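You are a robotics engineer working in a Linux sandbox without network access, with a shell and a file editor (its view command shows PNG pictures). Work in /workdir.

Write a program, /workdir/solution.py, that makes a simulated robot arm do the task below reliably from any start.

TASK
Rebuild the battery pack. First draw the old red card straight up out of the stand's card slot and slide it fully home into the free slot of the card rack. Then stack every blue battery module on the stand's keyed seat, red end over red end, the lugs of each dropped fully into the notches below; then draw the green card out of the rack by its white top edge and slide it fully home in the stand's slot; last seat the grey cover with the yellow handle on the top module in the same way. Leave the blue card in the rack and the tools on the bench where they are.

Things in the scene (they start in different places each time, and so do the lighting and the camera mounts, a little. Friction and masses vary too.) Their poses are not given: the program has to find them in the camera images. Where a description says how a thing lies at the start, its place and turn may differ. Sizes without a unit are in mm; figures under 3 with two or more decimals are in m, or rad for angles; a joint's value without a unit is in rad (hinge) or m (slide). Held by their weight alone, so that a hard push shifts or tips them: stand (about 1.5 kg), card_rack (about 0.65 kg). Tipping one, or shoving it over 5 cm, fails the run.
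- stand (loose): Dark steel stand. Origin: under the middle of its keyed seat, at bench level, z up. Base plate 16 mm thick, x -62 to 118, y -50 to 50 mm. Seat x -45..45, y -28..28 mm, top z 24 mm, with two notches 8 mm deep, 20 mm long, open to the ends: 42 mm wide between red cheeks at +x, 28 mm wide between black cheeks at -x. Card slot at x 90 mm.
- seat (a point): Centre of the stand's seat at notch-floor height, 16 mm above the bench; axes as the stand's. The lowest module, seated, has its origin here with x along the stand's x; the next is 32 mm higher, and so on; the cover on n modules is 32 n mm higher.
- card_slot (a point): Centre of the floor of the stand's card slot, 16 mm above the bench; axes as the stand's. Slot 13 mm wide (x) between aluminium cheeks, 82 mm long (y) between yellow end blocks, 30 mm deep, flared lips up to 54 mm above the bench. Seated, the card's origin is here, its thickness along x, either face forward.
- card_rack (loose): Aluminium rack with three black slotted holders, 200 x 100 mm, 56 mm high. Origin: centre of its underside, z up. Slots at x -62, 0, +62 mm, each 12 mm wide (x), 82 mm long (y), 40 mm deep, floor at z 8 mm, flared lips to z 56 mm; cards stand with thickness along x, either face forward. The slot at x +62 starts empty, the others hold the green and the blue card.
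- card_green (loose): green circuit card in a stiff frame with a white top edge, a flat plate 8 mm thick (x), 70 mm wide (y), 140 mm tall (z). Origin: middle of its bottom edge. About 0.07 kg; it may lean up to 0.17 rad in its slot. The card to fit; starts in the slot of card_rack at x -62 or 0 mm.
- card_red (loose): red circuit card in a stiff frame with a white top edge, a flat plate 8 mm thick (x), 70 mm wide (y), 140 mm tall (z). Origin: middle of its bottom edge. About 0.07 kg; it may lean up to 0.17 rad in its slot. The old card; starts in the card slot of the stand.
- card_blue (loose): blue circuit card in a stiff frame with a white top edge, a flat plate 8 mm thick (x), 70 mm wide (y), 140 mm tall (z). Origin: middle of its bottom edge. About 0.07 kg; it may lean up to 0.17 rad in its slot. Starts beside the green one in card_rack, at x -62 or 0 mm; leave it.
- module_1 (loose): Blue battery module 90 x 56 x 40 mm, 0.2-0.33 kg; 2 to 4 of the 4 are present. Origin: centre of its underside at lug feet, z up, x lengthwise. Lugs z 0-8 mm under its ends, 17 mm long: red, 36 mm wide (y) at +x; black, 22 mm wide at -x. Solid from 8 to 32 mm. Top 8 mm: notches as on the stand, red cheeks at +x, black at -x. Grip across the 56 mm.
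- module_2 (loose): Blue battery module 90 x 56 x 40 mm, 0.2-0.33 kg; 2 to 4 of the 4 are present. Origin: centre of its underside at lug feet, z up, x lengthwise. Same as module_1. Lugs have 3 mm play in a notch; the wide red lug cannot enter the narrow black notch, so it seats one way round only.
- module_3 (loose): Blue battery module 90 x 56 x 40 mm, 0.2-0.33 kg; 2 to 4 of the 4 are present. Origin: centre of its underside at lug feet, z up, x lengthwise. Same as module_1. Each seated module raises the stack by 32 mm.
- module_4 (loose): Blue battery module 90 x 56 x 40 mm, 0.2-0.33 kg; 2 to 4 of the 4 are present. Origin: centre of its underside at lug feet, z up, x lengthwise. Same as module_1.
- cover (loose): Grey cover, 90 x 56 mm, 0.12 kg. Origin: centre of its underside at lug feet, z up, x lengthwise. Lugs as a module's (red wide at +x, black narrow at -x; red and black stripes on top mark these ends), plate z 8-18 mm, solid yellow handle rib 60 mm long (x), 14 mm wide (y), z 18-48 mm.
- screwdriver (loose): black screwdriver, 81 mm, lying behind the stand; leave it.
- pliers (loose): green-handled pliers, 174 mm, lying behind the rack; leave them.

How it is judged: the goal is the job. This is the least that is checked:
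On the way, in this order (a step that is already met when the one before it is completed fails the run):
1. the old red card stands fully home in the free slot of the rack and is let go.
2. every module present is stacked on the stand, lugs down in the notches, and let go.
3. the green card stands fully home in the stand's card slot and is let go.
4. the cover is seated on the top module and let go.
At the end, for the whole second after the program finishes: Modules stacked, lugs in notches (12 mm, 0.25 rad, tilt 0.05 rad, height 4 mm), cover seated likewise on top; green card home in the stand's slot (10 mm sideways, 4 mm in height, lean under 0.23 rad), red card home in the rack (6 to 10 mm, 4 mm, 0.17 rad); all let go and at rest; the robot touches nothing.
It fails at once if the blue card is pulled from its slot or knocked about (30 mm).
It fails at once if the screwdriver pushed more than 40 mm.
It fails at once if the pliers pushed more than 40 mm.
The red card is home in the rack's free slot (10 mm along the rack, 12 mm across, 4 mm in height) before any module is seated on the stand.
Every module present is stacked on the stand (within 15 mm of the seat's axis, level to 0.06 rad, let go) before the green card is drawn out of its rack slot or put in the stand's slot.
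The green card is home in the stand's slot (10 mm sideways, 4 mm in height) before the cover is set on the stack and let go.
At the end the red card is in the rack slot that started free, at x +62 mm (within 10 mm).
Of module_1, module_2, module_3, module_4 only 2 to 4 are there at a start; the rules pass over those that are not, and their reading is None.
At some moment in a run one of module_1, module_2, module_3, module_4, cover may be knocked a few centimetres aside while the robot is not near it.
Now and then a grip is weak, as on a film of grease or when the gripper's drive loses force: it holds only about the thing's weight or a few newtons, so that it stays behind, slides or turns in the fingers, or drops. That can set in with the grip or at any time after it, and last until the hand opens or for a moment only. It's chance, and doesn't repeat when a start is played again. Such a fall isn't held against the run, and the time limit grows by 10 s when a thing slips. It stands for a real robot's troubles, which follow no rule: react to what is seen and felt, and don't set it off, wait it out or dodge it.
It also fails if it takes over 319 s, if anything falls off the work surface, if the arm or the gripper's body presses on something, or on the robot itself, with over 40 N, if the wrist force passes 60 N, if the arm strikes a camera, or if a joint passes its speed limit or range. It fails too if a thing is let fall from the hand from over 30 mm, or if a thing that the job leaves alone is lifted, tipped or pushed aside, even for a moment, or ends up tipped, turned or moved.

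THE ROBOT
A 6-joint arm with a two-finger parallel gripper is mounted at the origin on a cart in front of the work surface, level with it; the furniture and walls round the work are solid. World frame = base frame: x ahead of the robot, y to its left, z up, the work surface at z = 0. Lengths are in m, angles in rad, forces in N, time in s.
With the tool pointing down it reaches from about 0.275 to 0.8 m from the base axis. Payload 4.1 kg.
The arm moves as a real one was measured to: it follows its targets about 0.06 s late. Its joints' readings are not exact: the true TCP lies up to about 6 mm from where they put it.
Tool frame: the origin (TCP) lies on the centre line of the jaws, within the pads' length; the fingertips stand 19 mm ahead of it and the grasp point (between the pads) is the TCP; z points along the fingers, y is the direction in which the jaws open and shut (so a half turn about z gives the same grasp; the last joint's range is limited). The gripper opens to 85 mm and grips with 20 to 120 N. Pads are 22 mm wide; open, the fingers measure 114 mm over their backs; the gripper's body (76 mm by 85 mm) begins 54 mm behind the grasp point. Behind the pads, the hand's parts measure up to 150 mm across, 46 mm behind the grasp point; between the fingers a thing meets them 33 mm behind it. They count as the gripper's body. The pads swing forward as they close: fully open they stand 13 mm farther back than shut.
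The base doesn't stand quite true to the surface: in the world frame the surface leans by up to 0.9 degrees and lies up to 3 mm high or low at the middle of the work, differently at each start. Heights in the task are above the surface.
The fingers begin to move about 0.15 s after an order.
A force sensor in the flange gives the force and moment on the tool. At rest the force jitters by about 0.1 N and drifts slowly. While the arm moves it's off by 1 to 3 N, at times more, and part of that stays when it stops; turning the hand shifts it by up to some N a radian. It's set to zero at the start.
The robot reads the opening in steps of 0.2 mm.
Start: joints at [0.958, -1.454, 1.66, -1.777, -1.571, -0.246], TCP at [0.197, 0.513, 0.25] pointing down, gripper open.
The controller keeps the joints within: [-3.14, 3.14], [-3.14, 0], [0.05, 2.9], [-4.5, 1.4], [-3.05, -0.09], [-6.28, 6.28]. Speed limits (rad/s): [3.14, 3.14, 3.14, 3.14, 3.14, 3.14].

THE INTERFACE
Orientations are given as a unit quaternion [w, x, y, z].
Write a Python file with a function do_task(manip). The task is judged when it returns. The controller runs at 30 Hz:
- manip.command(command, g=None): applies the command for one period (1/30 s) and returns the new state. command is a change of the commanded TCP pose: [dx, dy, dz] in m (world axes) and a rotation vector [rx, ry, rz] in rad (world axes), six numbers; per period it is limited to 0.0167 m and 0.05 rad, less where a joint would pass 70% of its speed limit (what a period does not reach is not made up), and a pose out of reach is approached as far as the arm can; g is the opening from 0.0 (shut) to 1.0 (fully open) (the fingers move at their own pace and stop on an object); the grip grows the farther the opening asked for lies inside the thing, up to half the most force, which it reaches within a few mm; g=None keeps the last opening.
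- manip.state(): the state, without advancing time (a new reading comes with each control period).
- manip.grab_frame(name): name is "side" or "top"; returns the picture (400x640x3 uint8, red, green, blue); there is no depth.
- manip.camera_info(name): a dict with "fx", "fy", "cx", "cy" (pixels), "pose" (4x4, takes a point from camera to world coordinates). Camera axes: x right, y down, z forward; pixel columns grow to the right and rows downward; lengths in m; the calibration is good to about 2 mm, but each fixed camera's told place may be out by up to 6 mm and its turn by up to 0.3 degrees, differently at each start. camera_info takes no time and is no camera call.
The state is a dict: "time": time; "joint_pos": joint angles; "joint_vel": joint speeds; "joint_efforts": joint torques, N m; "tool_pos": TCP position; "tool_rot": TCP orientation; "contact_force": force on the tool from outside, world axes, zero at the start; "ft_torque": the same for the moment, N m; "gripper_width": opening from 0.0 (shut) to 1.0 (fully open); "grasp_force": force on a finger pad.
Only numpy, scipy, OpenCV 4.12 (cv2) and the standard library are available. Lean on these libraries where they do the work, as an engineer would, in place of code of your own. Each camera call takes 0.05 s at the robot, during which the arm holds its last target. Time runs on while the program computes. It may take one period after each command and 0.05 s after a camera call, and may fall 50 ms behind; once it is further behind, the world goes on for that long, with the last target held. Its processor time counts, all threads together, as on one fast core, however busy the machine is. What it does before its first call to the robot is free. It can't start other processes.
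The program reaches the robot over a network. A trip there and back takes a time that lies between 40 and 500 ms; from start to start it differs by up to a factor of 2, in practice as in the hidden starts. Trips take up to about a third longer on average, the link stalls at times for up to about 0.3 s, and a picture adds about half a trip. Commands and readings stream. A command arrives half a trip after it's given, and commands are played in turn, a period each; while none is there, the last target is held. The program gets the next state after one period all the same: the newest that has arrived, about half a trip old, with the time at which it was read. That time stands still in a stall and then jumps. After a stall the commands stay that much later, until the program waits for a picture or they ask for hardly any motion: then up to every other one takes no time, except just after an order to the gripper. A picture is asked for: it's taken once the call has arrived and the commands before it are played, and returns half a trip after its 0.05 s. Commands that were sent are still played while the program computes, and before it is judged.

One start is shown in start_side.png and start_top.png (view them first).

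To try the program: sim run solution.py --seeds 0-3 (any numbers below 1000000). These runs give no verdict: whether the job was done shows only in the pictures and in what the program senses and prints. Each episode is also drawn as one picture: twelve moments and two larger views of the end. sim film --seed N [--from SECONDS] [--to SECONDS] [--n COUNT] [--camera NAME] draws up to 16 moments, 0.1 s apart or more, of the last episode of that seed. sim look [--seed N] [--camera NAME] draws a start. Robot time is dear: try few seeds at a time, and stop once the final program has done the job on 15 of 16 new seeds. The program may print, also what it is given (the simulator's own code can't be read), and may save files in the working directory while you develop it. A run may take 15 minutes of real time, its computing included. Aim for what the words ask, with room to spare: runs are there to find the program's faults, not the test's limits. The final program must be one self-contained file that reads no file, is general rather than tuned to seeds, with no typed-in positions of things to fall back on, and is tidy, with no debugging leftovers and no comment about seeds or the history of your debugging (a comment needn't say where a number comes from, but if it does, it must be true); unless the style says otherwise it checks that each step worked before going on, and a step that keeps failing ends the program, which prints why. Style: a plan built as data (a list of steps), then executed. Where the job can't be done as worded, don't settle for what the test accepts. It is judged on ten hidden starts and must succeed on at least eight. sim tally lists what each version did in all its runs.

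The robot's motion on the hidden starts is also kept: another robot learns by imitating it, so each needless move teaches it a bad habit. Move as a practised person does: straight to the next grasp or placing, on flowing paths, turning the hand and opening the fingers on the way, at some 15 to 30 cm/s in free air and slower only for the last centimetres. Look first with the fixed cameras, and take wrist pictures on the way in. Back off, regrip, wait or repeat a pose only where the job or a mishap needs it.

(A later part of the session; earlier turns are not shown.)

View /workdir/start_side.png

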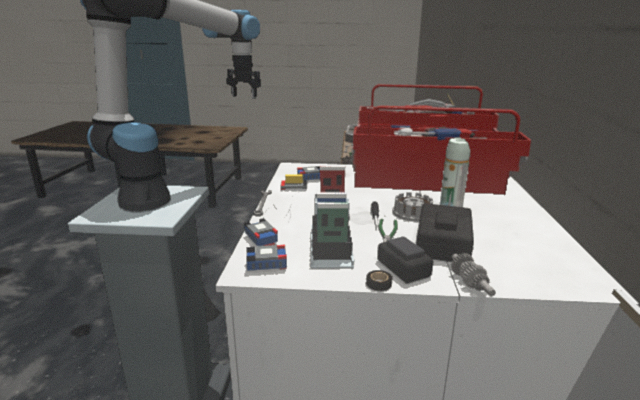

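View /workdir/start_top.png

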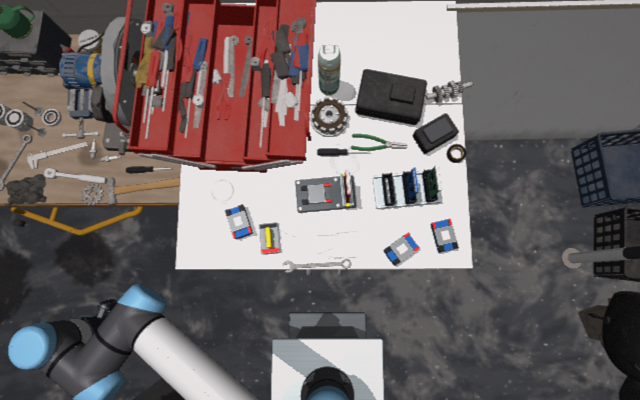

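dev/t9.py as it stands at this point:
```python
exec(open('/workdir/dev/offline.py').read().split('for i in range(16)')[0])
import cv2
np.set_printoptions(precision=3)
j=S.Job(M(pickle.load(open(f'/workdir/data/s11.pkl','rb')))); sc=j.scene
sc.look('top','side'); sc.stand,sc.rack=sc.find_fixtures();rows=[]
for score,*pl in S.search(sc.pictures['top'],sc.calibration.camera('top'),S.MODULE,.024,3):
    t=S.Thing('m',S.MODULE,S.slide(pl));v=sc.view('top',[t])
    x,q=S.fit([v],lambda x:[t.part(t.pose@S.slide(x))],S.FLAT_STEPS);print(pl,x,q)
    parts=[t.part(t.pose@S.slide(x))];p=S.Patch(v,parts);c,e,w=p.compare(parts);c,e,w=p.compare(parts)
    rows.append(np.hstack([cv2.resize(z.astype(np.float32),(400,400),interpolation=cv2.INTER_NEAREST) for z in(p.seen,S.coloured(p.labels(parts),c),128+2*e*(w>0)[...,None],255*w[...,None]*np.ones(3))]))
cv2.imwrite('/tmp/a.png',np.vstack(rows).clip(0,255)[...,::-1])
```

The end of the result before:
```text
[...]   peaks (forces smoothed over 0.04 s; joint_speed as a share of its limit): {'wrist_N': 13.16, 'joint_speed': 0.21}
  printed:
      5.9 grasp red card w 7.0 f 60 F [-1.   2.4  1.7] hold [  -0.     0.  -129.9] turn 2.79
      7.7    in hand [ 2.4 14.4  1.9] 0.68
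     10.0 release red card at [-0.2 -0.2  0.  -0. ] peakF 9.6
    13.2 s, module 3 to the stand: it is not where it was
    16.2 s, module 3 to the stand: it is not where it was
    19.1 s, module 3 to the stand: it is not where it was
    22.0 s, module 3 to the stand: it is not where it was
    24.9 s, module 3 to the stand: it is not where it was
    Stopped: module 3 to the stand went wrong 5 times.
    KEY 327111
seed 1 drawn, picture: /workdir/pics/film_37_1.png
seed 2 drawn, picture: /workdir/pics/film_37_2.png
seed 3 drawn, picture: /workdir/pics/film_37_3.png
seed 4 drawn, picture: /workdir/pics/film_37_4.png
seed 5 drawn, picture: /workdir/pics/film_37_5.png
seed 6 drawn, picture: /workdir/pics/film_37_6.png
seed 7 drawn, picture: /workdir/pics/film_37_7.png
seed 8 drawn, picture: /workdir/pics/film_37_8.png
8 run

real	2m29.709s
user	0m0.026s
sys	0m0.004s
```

```bash
cd /workdir; cat > dev/dump.py <<'E'
import sys,pickle,numpy as np
np.set_printoptions(precision=1,suppress=True,linewidth=200)
d=pickle.load(open(f'/workdir/data/run_{sys.argv[1]}.pkl','rb'))
for c,g,s in d['log']:
    if float(sys.argv[2])<=s['time']<=float(sys.argv[3]): print(f"{s['time']:.2f}",s['tool_pos']*1e3,c[:3]*1e3,s['contact_force'],(s['ft_torque']*10),round(s['gripper_width']*85,1),round(s['grasp_force'],1))
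E
echo s1; python3 dev/dump.py 361148 7.8 8.7; echo s7; python3 dev/dump.py 336538 7.7 8.5; echo s2;  python3 dev/dump.py 327247 5.8 7.0; echo s5; python3 dev/dump.py 321559 31.9 33; sim film --seed 1 --from 7.4 --to 9.5 --n 8; sim film --seed 2 --from 6 --to 8 --n 8
```

```text
s1
7.82 [ 607.8 -239.5  211.1] [ 0.   0.  -1.5] [-5.5  0.2  0. ] [-0.1  0.2 -0.3] 6.8 64.1
7.86 [ 607.8 -239.5  210.7] [ 0.  0. -2.] [-5.3  0.2 -0.3] [-0.2  0.1 -0.3] 6.8 64.1
7.88 [ 607.8 -239.5  210.2] [ 0.   0.  -2.3] [-5.2  0.2 -0.2] [-0.3  0.  -0.6] 6.8 64.1
7.92 [ 607.8 -239.5  209. ] [ 0.   0.  -2.6] [-5.5 -0.2  0.2] [-0.3  0.1 -0.4] 6.8 64.1
7.96 [ 607.8 -239.4  207.4] [ 0.   0.  -2.6] [-4.7  0.3  0.2] [-0.1  0.1 -0.3] 6.8 64.1
7.99 [ 607.8 -239.4  205.5] [ 0.   0.  -2.6] [-5.2  0.4  0.9] [-0.1 -0.  -0.2] 6.8 64.1
8.03 [ 607.9 -239.4  203.2] [ 0.   0.  -2.4] [-5.5  0.9 -0. ] [ 0.1  0.2 -0.2] 6.8 64.1
8.06 [ 607.9 -239.3  200.6] [ 0.   0.  -2.2] [-5.9  1.3 -0.2] [-0.3  0.2  0. ] 6.8 64.1
8.08 [ 607.8 -239.3  198.6] [ 0.  0. -2.] [-5.5  0.3 -0.2] [-0.1  0.2 -0.2] 6.8 64.1
8.12 [ 607.8 -239.2  195.3] [ 0.   0.  -1.8] [-4.6  0.2 -0.6] [-0.1  0.1 -0.2] 6.8 64.1
8.16 [ 607.8 -239.2  192.9] [ 0.  -0.  -1.7] [-4.5  0.3 -1. ] [-0.1  0.1 -0.4] 6.8 64.1
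8.19 [ 607.8 -239.2  190.7] [ 0.  -0.  -1.7] [-5.2  0.8 -1.1] [-0.   0.2 -0.1] 6.8 64.1
8.22 [ 607.8 -239.2  188.7] [ 0.  -0.  -1.7] [-5.5  0.4 -0.9] [-0.2  0.1 -0.3] 6.8 64.1
8.26 [ 607.8 -239.2  186.9] [ 0.  -0.  -1.7] [-5.6 -0.1 -0.7] [-0.   0.1 -0.4] 6.8 64.1
8.29 [ 607.8 -239.2  185.2] [ 0.  -0.  -1.7] [-5.8  0.2  0.1] [-0.2  0.2 -0.4] 6.8 64.1
8.32 [ 607.8 -239.2  183.5] [ 0.  -0.  -1.7] [-5.4  0.4 -0.5] [-0.2  0.  -0.4] 6.8 64.1
8.35 [ 607.8 -239.2  182.3] [ 0.  -0.  -1.7] [-5.6  0.1 -0.4] [-0.4  0.3 -0.2] 6.8 64.1
8.39 [ 608.1 -239.5  180.8] [ 0.  -0.  -1.7] [-6.5  0.3 24.5] [ 2.6  7.2 -0. ] 6.8 67.9
8.43 [ 608.5 -239.8  180.4] [ 0.3 -0.3  7.1] [-8.9  1.7 37.9] [ 8.8 17.1 -0.1] 6.8 69.9
8.46 [ 608.9 -240.1  180. ] [0. 0. 0.] [-9.6  2.1 48.6] [ 9.9 19.6  0. ] 6.8 71.6
8.49 [ 608.9 -240.   178.6] [0. 0. 0.] [-4.3  0.2 -2.3] [-3.6 -0.9  0.1] 6.8 64.2
8.53 [ 607.8 -239.5  177.3] [0. 0. 0.] [-5.9 -1.1 -7.6] [-6.8  1.   0.5] 6.8 64.2
8.56 [ 607.7 -239.5  179.1] [0. 0. 0.] [-5.6  0.3  0.5] [-0.3  0.5 -0.3] 6.8 64.2
8.59 [ 608.1 -239.7  180.6] [0. 0. 0.] [-5.   0.3  0.6] [-0.3 -0.1 -0.2] 6.8 64.2
8.62 [ 608.2 -239.7  181. ] [0. 0. 0.] [-5.2  0.4 -0.2] [-0.3 -0.  -0.3] 6.8 64.2
8.66 [ 608.2 -239.6  181. ] [0. 0. 0.] [-5.5  0.3 -0.9] [-0.   0.2 -0.3] 6.8 64.2
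8.68 [ 608.1 -239.6  180.9] [0. 0. 0.] [-5.3  0.2 -0.3] [-0.1  0.1 -0.5] 9.2 0.0
s7
7.70 [ 596.  -132.5  206.2] [-0.   0.  -2.6] [-0.1 -2.   0.3] [-0.7 -0.1  0.1] 7.0 61.5
7.74 [ 596.  -132.4  203.7] [-0.   0.  -2.5] [ 0.2 -2.2 -0.7] [-0.8 -0.1 -0.2] 7.0 61.5
7.78 [ 596.  -132.4  201.3] [-0.   0.  -2.3] [ 0.4 -2.4 -0.3] [-0.7 -0.1 -0.2] 7.0 61.5
7.82 [ 595.9 -132.4  198.1] [-0.   0.  -2.1] [ 0.4 -1.9 -0.8] [-0.8  0.  -0.2] 7.0 61.5
7.85 [ 595.8 -132.3  195.5] [ 0.   0.  -1.9] [ 0.3 -2.1 -1. ] [-0.9  0.1 -0.1] 7.0 61.5
7.88 [ 595.8 -132.2  193.2] [ 0.   0.  -1.8] [-0.4 -2.  -0.8] [-0.8  0.2 -0.2] 7.0 61.5
7.90 [ 595.7 -132.2  192.1] [ 0.   0.  -1.7] [-0.4 -2.3 -0.9] [-0.8  0.3 -0. ] 7.0 61.5
7.95 [ 595.8 -132.2  189.2] [ 0.   0.  -1.7] [-0.4 -2.3 -0.4] [-0.7  0.1 -0.3] 7.0 61.5
7.97 [ 595.8 -132.2  187.8] [ 0.   0.  -1.7] [-0.4 -2.4  0.3] [-0.7 -0.  -0.2] 7.0 61.5
8.01 [ 595.8 -132.2  186. ] [ 0.   0.  -1.7] [-0.5 -2.8 -0.3] [-0.8  0.2 -0.2] 7.0 61.5
8.05 [ 595.8 -132.2  183.9] [ 0.   0.  -1.7] [-0.3 -2.4 -0.3] [-0.7 -0.1 -0.3] 7.0 61.5
8.07 [ 595.8 -132.1  182.6] [ 0.   0.  -1.7] [-0.3 -2.1 -0.3] [-0.8 -0.2 -0.2] 7.0 61.5
8.11 [ 595.8 -132.1  181. ] [ 0.   0.  -1.7] [-0.3 -2.3 -0.8] [-0.7  0.  -0.3] 7.0 61.5
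8.15 [ 595.9 -132.1  178.9] [ 0.   0.  -1.7] [-0.7 -2.8 -0.1] [-3.3  0.1  0.1] 7.0 61.5
8.18 [ 596.3 -132.4  178. ] [ 0.   0.  -1.7] [-3.6 -2.4 30.1] [ 2.7 13.3  0.4] 7.0 66.3
8.22 [ 596.7 -132.6  177.6] [ 0.3 -0.3  6.8] [-6.3 -2.2 45.2] [ 4.8 21.5  0.1] 7.0 68.9
8.25 [ 597.1 -132.8  177.2] [0. 0. 0.] [ 1.3 -6.4  6.6] [ -9.8 -10.6  -0.3] 7.0 61.5
8.28 [ 596.8 -132.6  175.3] [0. 0. 0.] [ 1.1 -4.8 -2.1] [-8.  -2.1  0.2] 7.0 61.6
8.31 [ 595.8 -132.3  174.3] [0. 0. 0.] [-0.7 -4.5 -6.9] [-8.1 -0.5  0.3] 7.0 61.5
8.35 [ 596.  -132.4  176.8] [0. 0. 0.] [ 1.1 -2.8  0.2] [-0.8 -0.8 -0.3] 7.0 61.6
8.38 [ 596.3 -132.5  178. ] [0. 0. 0.] [ 0.4 -2.4  0.2] [-0.9 -0.5 -0.3] 7.0 61.6
8.42 [ 596.4 -132.5  178.2] [0. 0. 0.] [-0.1 -2.1 -0.5] [-0.8 -0.1 -0.3] 7.0 61.6
8.45 [ 596.3 -132.4  178.2] [0. 0. 0.] [-0.  -2.3 -0.8] [-0.8 -0.  -0.2] 7.5 31.9
8.48 [ 596.3 -132.4  178.1] [0. 0. 0.] [-0.1 -2.5 -0.2] [-0.9  0.  -0.2] 11.7 0.0
s2
5.88 [497.4 -90.8 145.4] [0. 0. 0.] [-1.9 -1.2  0.3] [-0.2 -0.3 -0.2] 31.5 0.0
5.92 [497.4 -90.8 145.4] [0. 0. 0.] [-2.1 -1.   0.4] [-0.3 -0.2 -0.3] 27.9 0.0
5.95 [497.4 -90.9 145.4] [0. 0. 0.] [-2.2 -0.9  0.3] [-0.3 -0.4 -0.1] 23.2 0.0
5.97 [497.4 -90.9 145.4] [0. 0. 0.] [-2.  -1.1  0.4] [-0.4 -0.  -0.2] 19.5 0.0
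6.02 [497.4 -90.9 145.4] [0. 0. 0.] [-2.1 -1.1  0.3] [-0.  -0.  -0.1] 13.3 0.0
6.05 [497.4 -90.9 145.4] [0. 0. 0.] [-2.  -0.   0.6] [ 1.1 -0.4 -0.1] 8.3 1.4
6.08 [497.5 -90.9 145.5] [0. 0. 0.] [-2.2 -1.1 -0.4] [-0.1 -0.  -0.3] 7.0 61.3
6.12 [497.5 -90.9 145.5] [-0. -0.  0.] [-1.9 -1.   1.6] [-0.5 -0.7 -0.2] 7.0 61.5
6.15 [497.5 -90.9 145.5] [-0.  -0.   0.2] [-1.8 -0.9  1.5] [-0.7 -0.6 -0.2] 7.0 61.5
6.18 [497.5 -90.9 145.5] [-0.  -0.   0.5] [-1.9 -1.   1.5] [-0.6 -0.7 -0.1] 7.0 61.5
6.22 [497.5 -90.9 145.5] [-0.  -0.   0.9] [-1.7 -1.2  1.1] [-0.5 -0.7 -0. ] 7.0 61.5
6.25 [497.5 -90.9 145.6] [-0.  -0.   1.6] [-2.  -1.6 -0.5] [-1.8  0.  -0.2] 7.0 61.5
6.28 [497.3 -90.9 145.6] [-0.  -0.   2.3] [-2.1 -1.5 -0.9] [-1.4  0.2 -0.2] 7.0 61.4
6.32 [497.3 -90.9 146.2] [-0. -0.  3.] [-2.  -1.6 -1.1] [-1.6  0.3  0.1] 7.5 26.1
6.35 [497.3 -90.9 147.2] [-0.  -0.   3.8] [-2.2 -0.8 -1.3] [-1.7  0.1 -0.1] 7.8 7.6
6.38 [497.2 -90.9 148.8] [-0.  -0.   4.4] [-2.3 -1.2 -1.6] [-1.6  0.3 -0.1] 7.9 3.2
6.42 [497.2 -90.9 151.1] [-0.  -0.1  4.9] [-2.1 -1.2 -1.5] [-1.4  0.1 -0.2] 7.9 2.6
6.45 [497.2 -90.9 154.1] [-0.  -0.1  5.2] [-1.9 -1.1 -0.8] [-1.2  0.  -0.2] 7.9 2.4
6.48 [497.1 -90.9 157.9] [-0.  -0.1  5.3] [-1.8 -0.5 -0.8] [-0.9 -0.  -0.2] 7.9 2.1
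6.52 [497.2 -91.  162.3] [ 0.1 -0.2  5.2] [-1.9 -1.5 -1. ] [-0.5  0.  -0.2] 7.9 1.7
6.55 [497.1 -91.1 167.2] [ 0.3 -0.5  5.1] [-1.3 -1.  -1.1] [-0.2 -0.3 -0.3] 7.9 1.3
6.58 [497.1 -91.1 172.3] [ 0.6 -1.   4.7] [-1.5 -1.2 -1.1] [-0.1 -0.3 -0.5] 7.9 0.8
6.62 [497.2 -91.2 177.6] [ 1.2 -1.7  4.2] [-2.4 -1.8 -1. ] [-0.1 -0.  -0.4] 5.5 0.0
6.65 [497.3 -91.5 182.9] [ 1.9 -2.6  3.6] [-2.5 -1.2 -1.2] [ 0.2  0.1 -0.3] 1.0 0.0
6.68 [497.7 -92.  188. ] [ 1.5 -2.1  2.8] [-2.6 -0.2 -1. ] [0.5 0.3 0.1] 0.2 0.0
6.72 [498.5 -93.1 192.7] [ 1.1 -1.6  2.1] [-1.6  0.5 -1. ] [ 0.7  0.6 -0.4] 0.0 0.0
6.73 [499.  -93.9 194.9] [ 0.8 -1.   1.4] [-1.7  0.4 -0.1] [ 1.1  0.7 -0.2] 0.0 0.0
6.78 [501.  -96.5 199.6] [ 0.4 -0.5  0.7] [-1.7 -0.3  0.2] [-0.1 -0.2 -0.2] 0.0 0.0
6.81 [502.6 -98.6 202.7] [0. 0. 0.] [-0.6 -0.9  1.4] [-0.9 -0.5 -0.2] 0.0 0.0
6.85 [ 504.  -100.7  205.4] [0. 0. 0.] [-1.3 -1.3  0.9] [-0.9 -0.6 -0.3] 0.0 0.0
6.88 [ 504.8 -101.8  206.7] [0. 0. 0.] [-1.2 -1.3  1. ] [-0.9 -0.6 -0.2] 0.0 0.0
6.92 [ 505.1 -102.3  207.3] [0. 0. 0.] [-1.7 -1.2  0.7] [-0.9 -0.7 -0.3] 0.0 0.0
6.95 [ 505.2 -102.4  207.4] [0. 0. 0.] [-2.1 -0.8 -0.3] [-0.3 -0.3 -0.2] 0.0 0.0
6.98 [ 505.1 -102.4  207.4] [0. 0. 0.] [-2.1 -0.8 -0.1] [-0.2 -0.1 -0.2] 0.0 0.0
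s5
31.94 [ 601.1 -287.9  133.6] [0. 0. 0.] [ 3.3 -1.9  0.2] [-1.2 -2.1 -1. ] 30.7 0.0
31.97 [ 601.2 -287.9  133.6] [0. 0. 0.] [ 3.4 -1.5  0.2] [-1.2 -1.8 -1.1] 27.7 0.0
32.00 [ 601.2 -287.9  133.6] [0. 0. 0.] [ 3.2 -1.7 -0. ] [-1.3 -1.9 -1.1] 22.9 0.0
32.03 [ 601.2 -287.9  133.6] [0. 0. 0.] [ 3.3 -2.   0.1] [-1.3 -1.9 -1.1] 18.0 0.0
32.07 [ 601.1 -287.9  133.6] [0. 0. 0.] [ 3.2 -1.7  0.1] [-1.4 -1.9 -0.9] 13.0 0.0
32.10 [ 601.2 -287.9  133.6] [0. 0. 0.] [ 3.7 -0.8  0.5] [-1.1 -1.7 -1. ] 8.1 3.1
32.13 [ 601.2 -288.   133.8] [0. 0. 0.] [ 3.5 -2.4 -0. ] [-2.6 -2.3 -0.9] 7.0 60.4
32.17 [ 601.2 -288.   133.7] [-0. -0.  0.] [ 2.9 -2.4  1. ] [-3.  -1.8 -0.9] 7.0 60.6
32.21 [ 601.2 -288.   133.8] [-0.  -0.   0.2] [ 3.1 -2.2  0.9] [-3.1 -2.1 -0.9] 7.0 60.6
32.24 [ 601.2 -288.   133.7] [-0.  -0.   0.5] [ 3.3 -2.2  1.1] [-2.9 -1.9 -0.9] 7.0 60.6
32.27 [ 601.2 -288.   133.8] [-0.  -0.   0.9] [ 3.  -2.8  0.4] [-5.6 -1.4 -0.6] 7.0 60.6
32.31 [ 601.1 -288.1  133.8] [-0.  -0.   1.6] [ 3.2 -2.8 -0.6] [-5.6 -1.5 -0.7] 7.0 60.5
32.33 [ 601.1 -288.   133.8] [-0.  -0.   2.3] [ 2.9 -2.7 -1. ] [-5.9 -0.9 -0.5] 7.5 29.2
32.38 [ 601.  -288.   134.4] [-0. -0.  3.] [ 3.2 -2.9 -1.4] [-5.3 -0.7 -0.6] 7.8 7.5
32.40 [ 601.  -288.   135.1] [-0.  -0.   3.8] [ 2.9 -2.5 -1.2] [-4.1 -1.3 -0.7] 7.9 4.1
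32.44 [ 601. -288.  137.] [-0.  -0.   4.4] [ 3.3 -1.5 -0.9] [-3.1 -1.4 -1.1] 7.9 2.9
32.47 [ 600.9 -288.   138.6] [-0.  -0.   4.9] [ 3.2 -1.6 -0.8] [-3.1 -1.2 -0.9] 7.9 2.8
32.50 [ 600.9 -288.   141.4] [-0.  -0.   5.2] [ 3.6 -2.2 -1.1] [-2.8 -1.5 -1. ] 7.9 2.6
32.54 [ 600.9 -288.   146. ] [-0.  -0.   5.3] [ 3.2 -1.9 -0.8] [-2.3 -2.  -0.9] 7.9 2.0
32.57 [ 600.9 -288.   149.3] [-0.  -0.1  5.3] [ 3.4 -1.8 -0.6] [-2.1 -1.9 -0.9] 7.9 1.6
32.60 [ 600.9 -288.1  154.1] [-0.  -0.   5.3] [ 3.5 -1.8 -0.5] [-1.9 -1.9 -1.1] 7.9 0.9
32.63 [ 601.  -288.2  158.8] [-0.1  0.   5.4] [ 3.6 -2.   0.2] [-1.4 -2.2 -0.9] 7.9 1.3
32.67 [ 600.9 -288.2  164.7] [-0.2  0.2  5.5] [ 3.  -1.4 -0.3] [-1.4 -2.  -1.1] 7.3 0.0
32.71 [ 600.8 -288.2  169.9] [-0.5  0.5  5.6] [ 2.9 -1.6 -1.2] [-1.7 -2.  -1.2] 1.9 0.0
32.73 [ 600.8 -288.3  173.9] [-0.4  0.4  4.5] [ 3.6 -1.5 -1.4] [-1.3 -2.  -1.1] 0.3 0.0
32.77 [ 600.8 -288.3  179.3] [-0.3  0.3  3.4] [ 3.7 -2.6 -1.4] [-1.9 -2.2 -1.2] 0.0 0.0
32.81 [ 600.5 -288.   186.2] [-0.2  0.2  2.3] [ 4.4 -1.6 -0.5] [-1.6 -2.3 -1.3] 0.0 0.0
32.84 [ 600.2 -287.6  191.6] [-0.1  0.1  1.1] [ 4.2 -1.1 -0.6] [-1.5 -2.4 -1.1] 0.0 0.0
32.87 [ 600.  -287.4  195.3] [0. 0. 0.] [ 3.9 -2.2  0.6] [-1.5 -2.  -1.1] 0.0 0.0
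32.90 [ 599.7 -287.1  199.4] [0. 0. 0.] [ 3.5 -2.   0.7] [-1.3 -2.1 -1.3] 0.0 0.0
32.93 [ 599.5 -286.9  202.3] [0. 0. 0.] [ 3.2 -1.6  0.9] [-0.9 -1.9 -0.9] 0.0 0.0
32.97 [ 599.4 -286.7  204. ] [0. 0. 0.] [ 3.3 -1.2  1.4] [-0.9 -1.6 -1.1] 0.0 0.0
picture: /workdir/pics/part_0_1.png
picture: /workdir/pics/part_1_2.png
```

View /workdir/pics/part_0_1.png

```bash
cd /workdir; cat > dev/pics.py <<'E'
import sys,pickle,numpy as np,cv2
# usage: key:index:x0:y0 ... w h zoom
w,h,f=map(int,sys.argv[-3:]);out=[]
for a in sys.argv[1:-3]:
    k,i,x,y=a.split(':');d=pickle.load(open(f'/workdir/data/run_{k}.pkl','rb'));p=d['pics'][int(i)];x,y=int(x),int(y)
    im=cv2.resize(p[1][y:y+h,x:x+w,::-1],None,fx=f,fy=f,interpolation=cv2.INTER_CUBIC);cv2.putText(im,f"{k} {i} {p[2]['time']:.1f}",(3,14),0,.5,(0,0,255));out.append(im)
n=max(1,1950//(w*f));out+=[out[0]*0]*(-len(out)%n if len(out)>n else 0)
cv2.imwrite('/tmp/a.png',np.vstack([np.hstack(out[i:i+n]) for i in range(0,len(out),n)]))
E
python3 dev/pics.py 361148:6:280:135 336538:6:280:145 325923:6:280:135 325923:9:215:160 358498:9:215:160 327111:9:215:160 105 125 6
```

View /tmp/a.png

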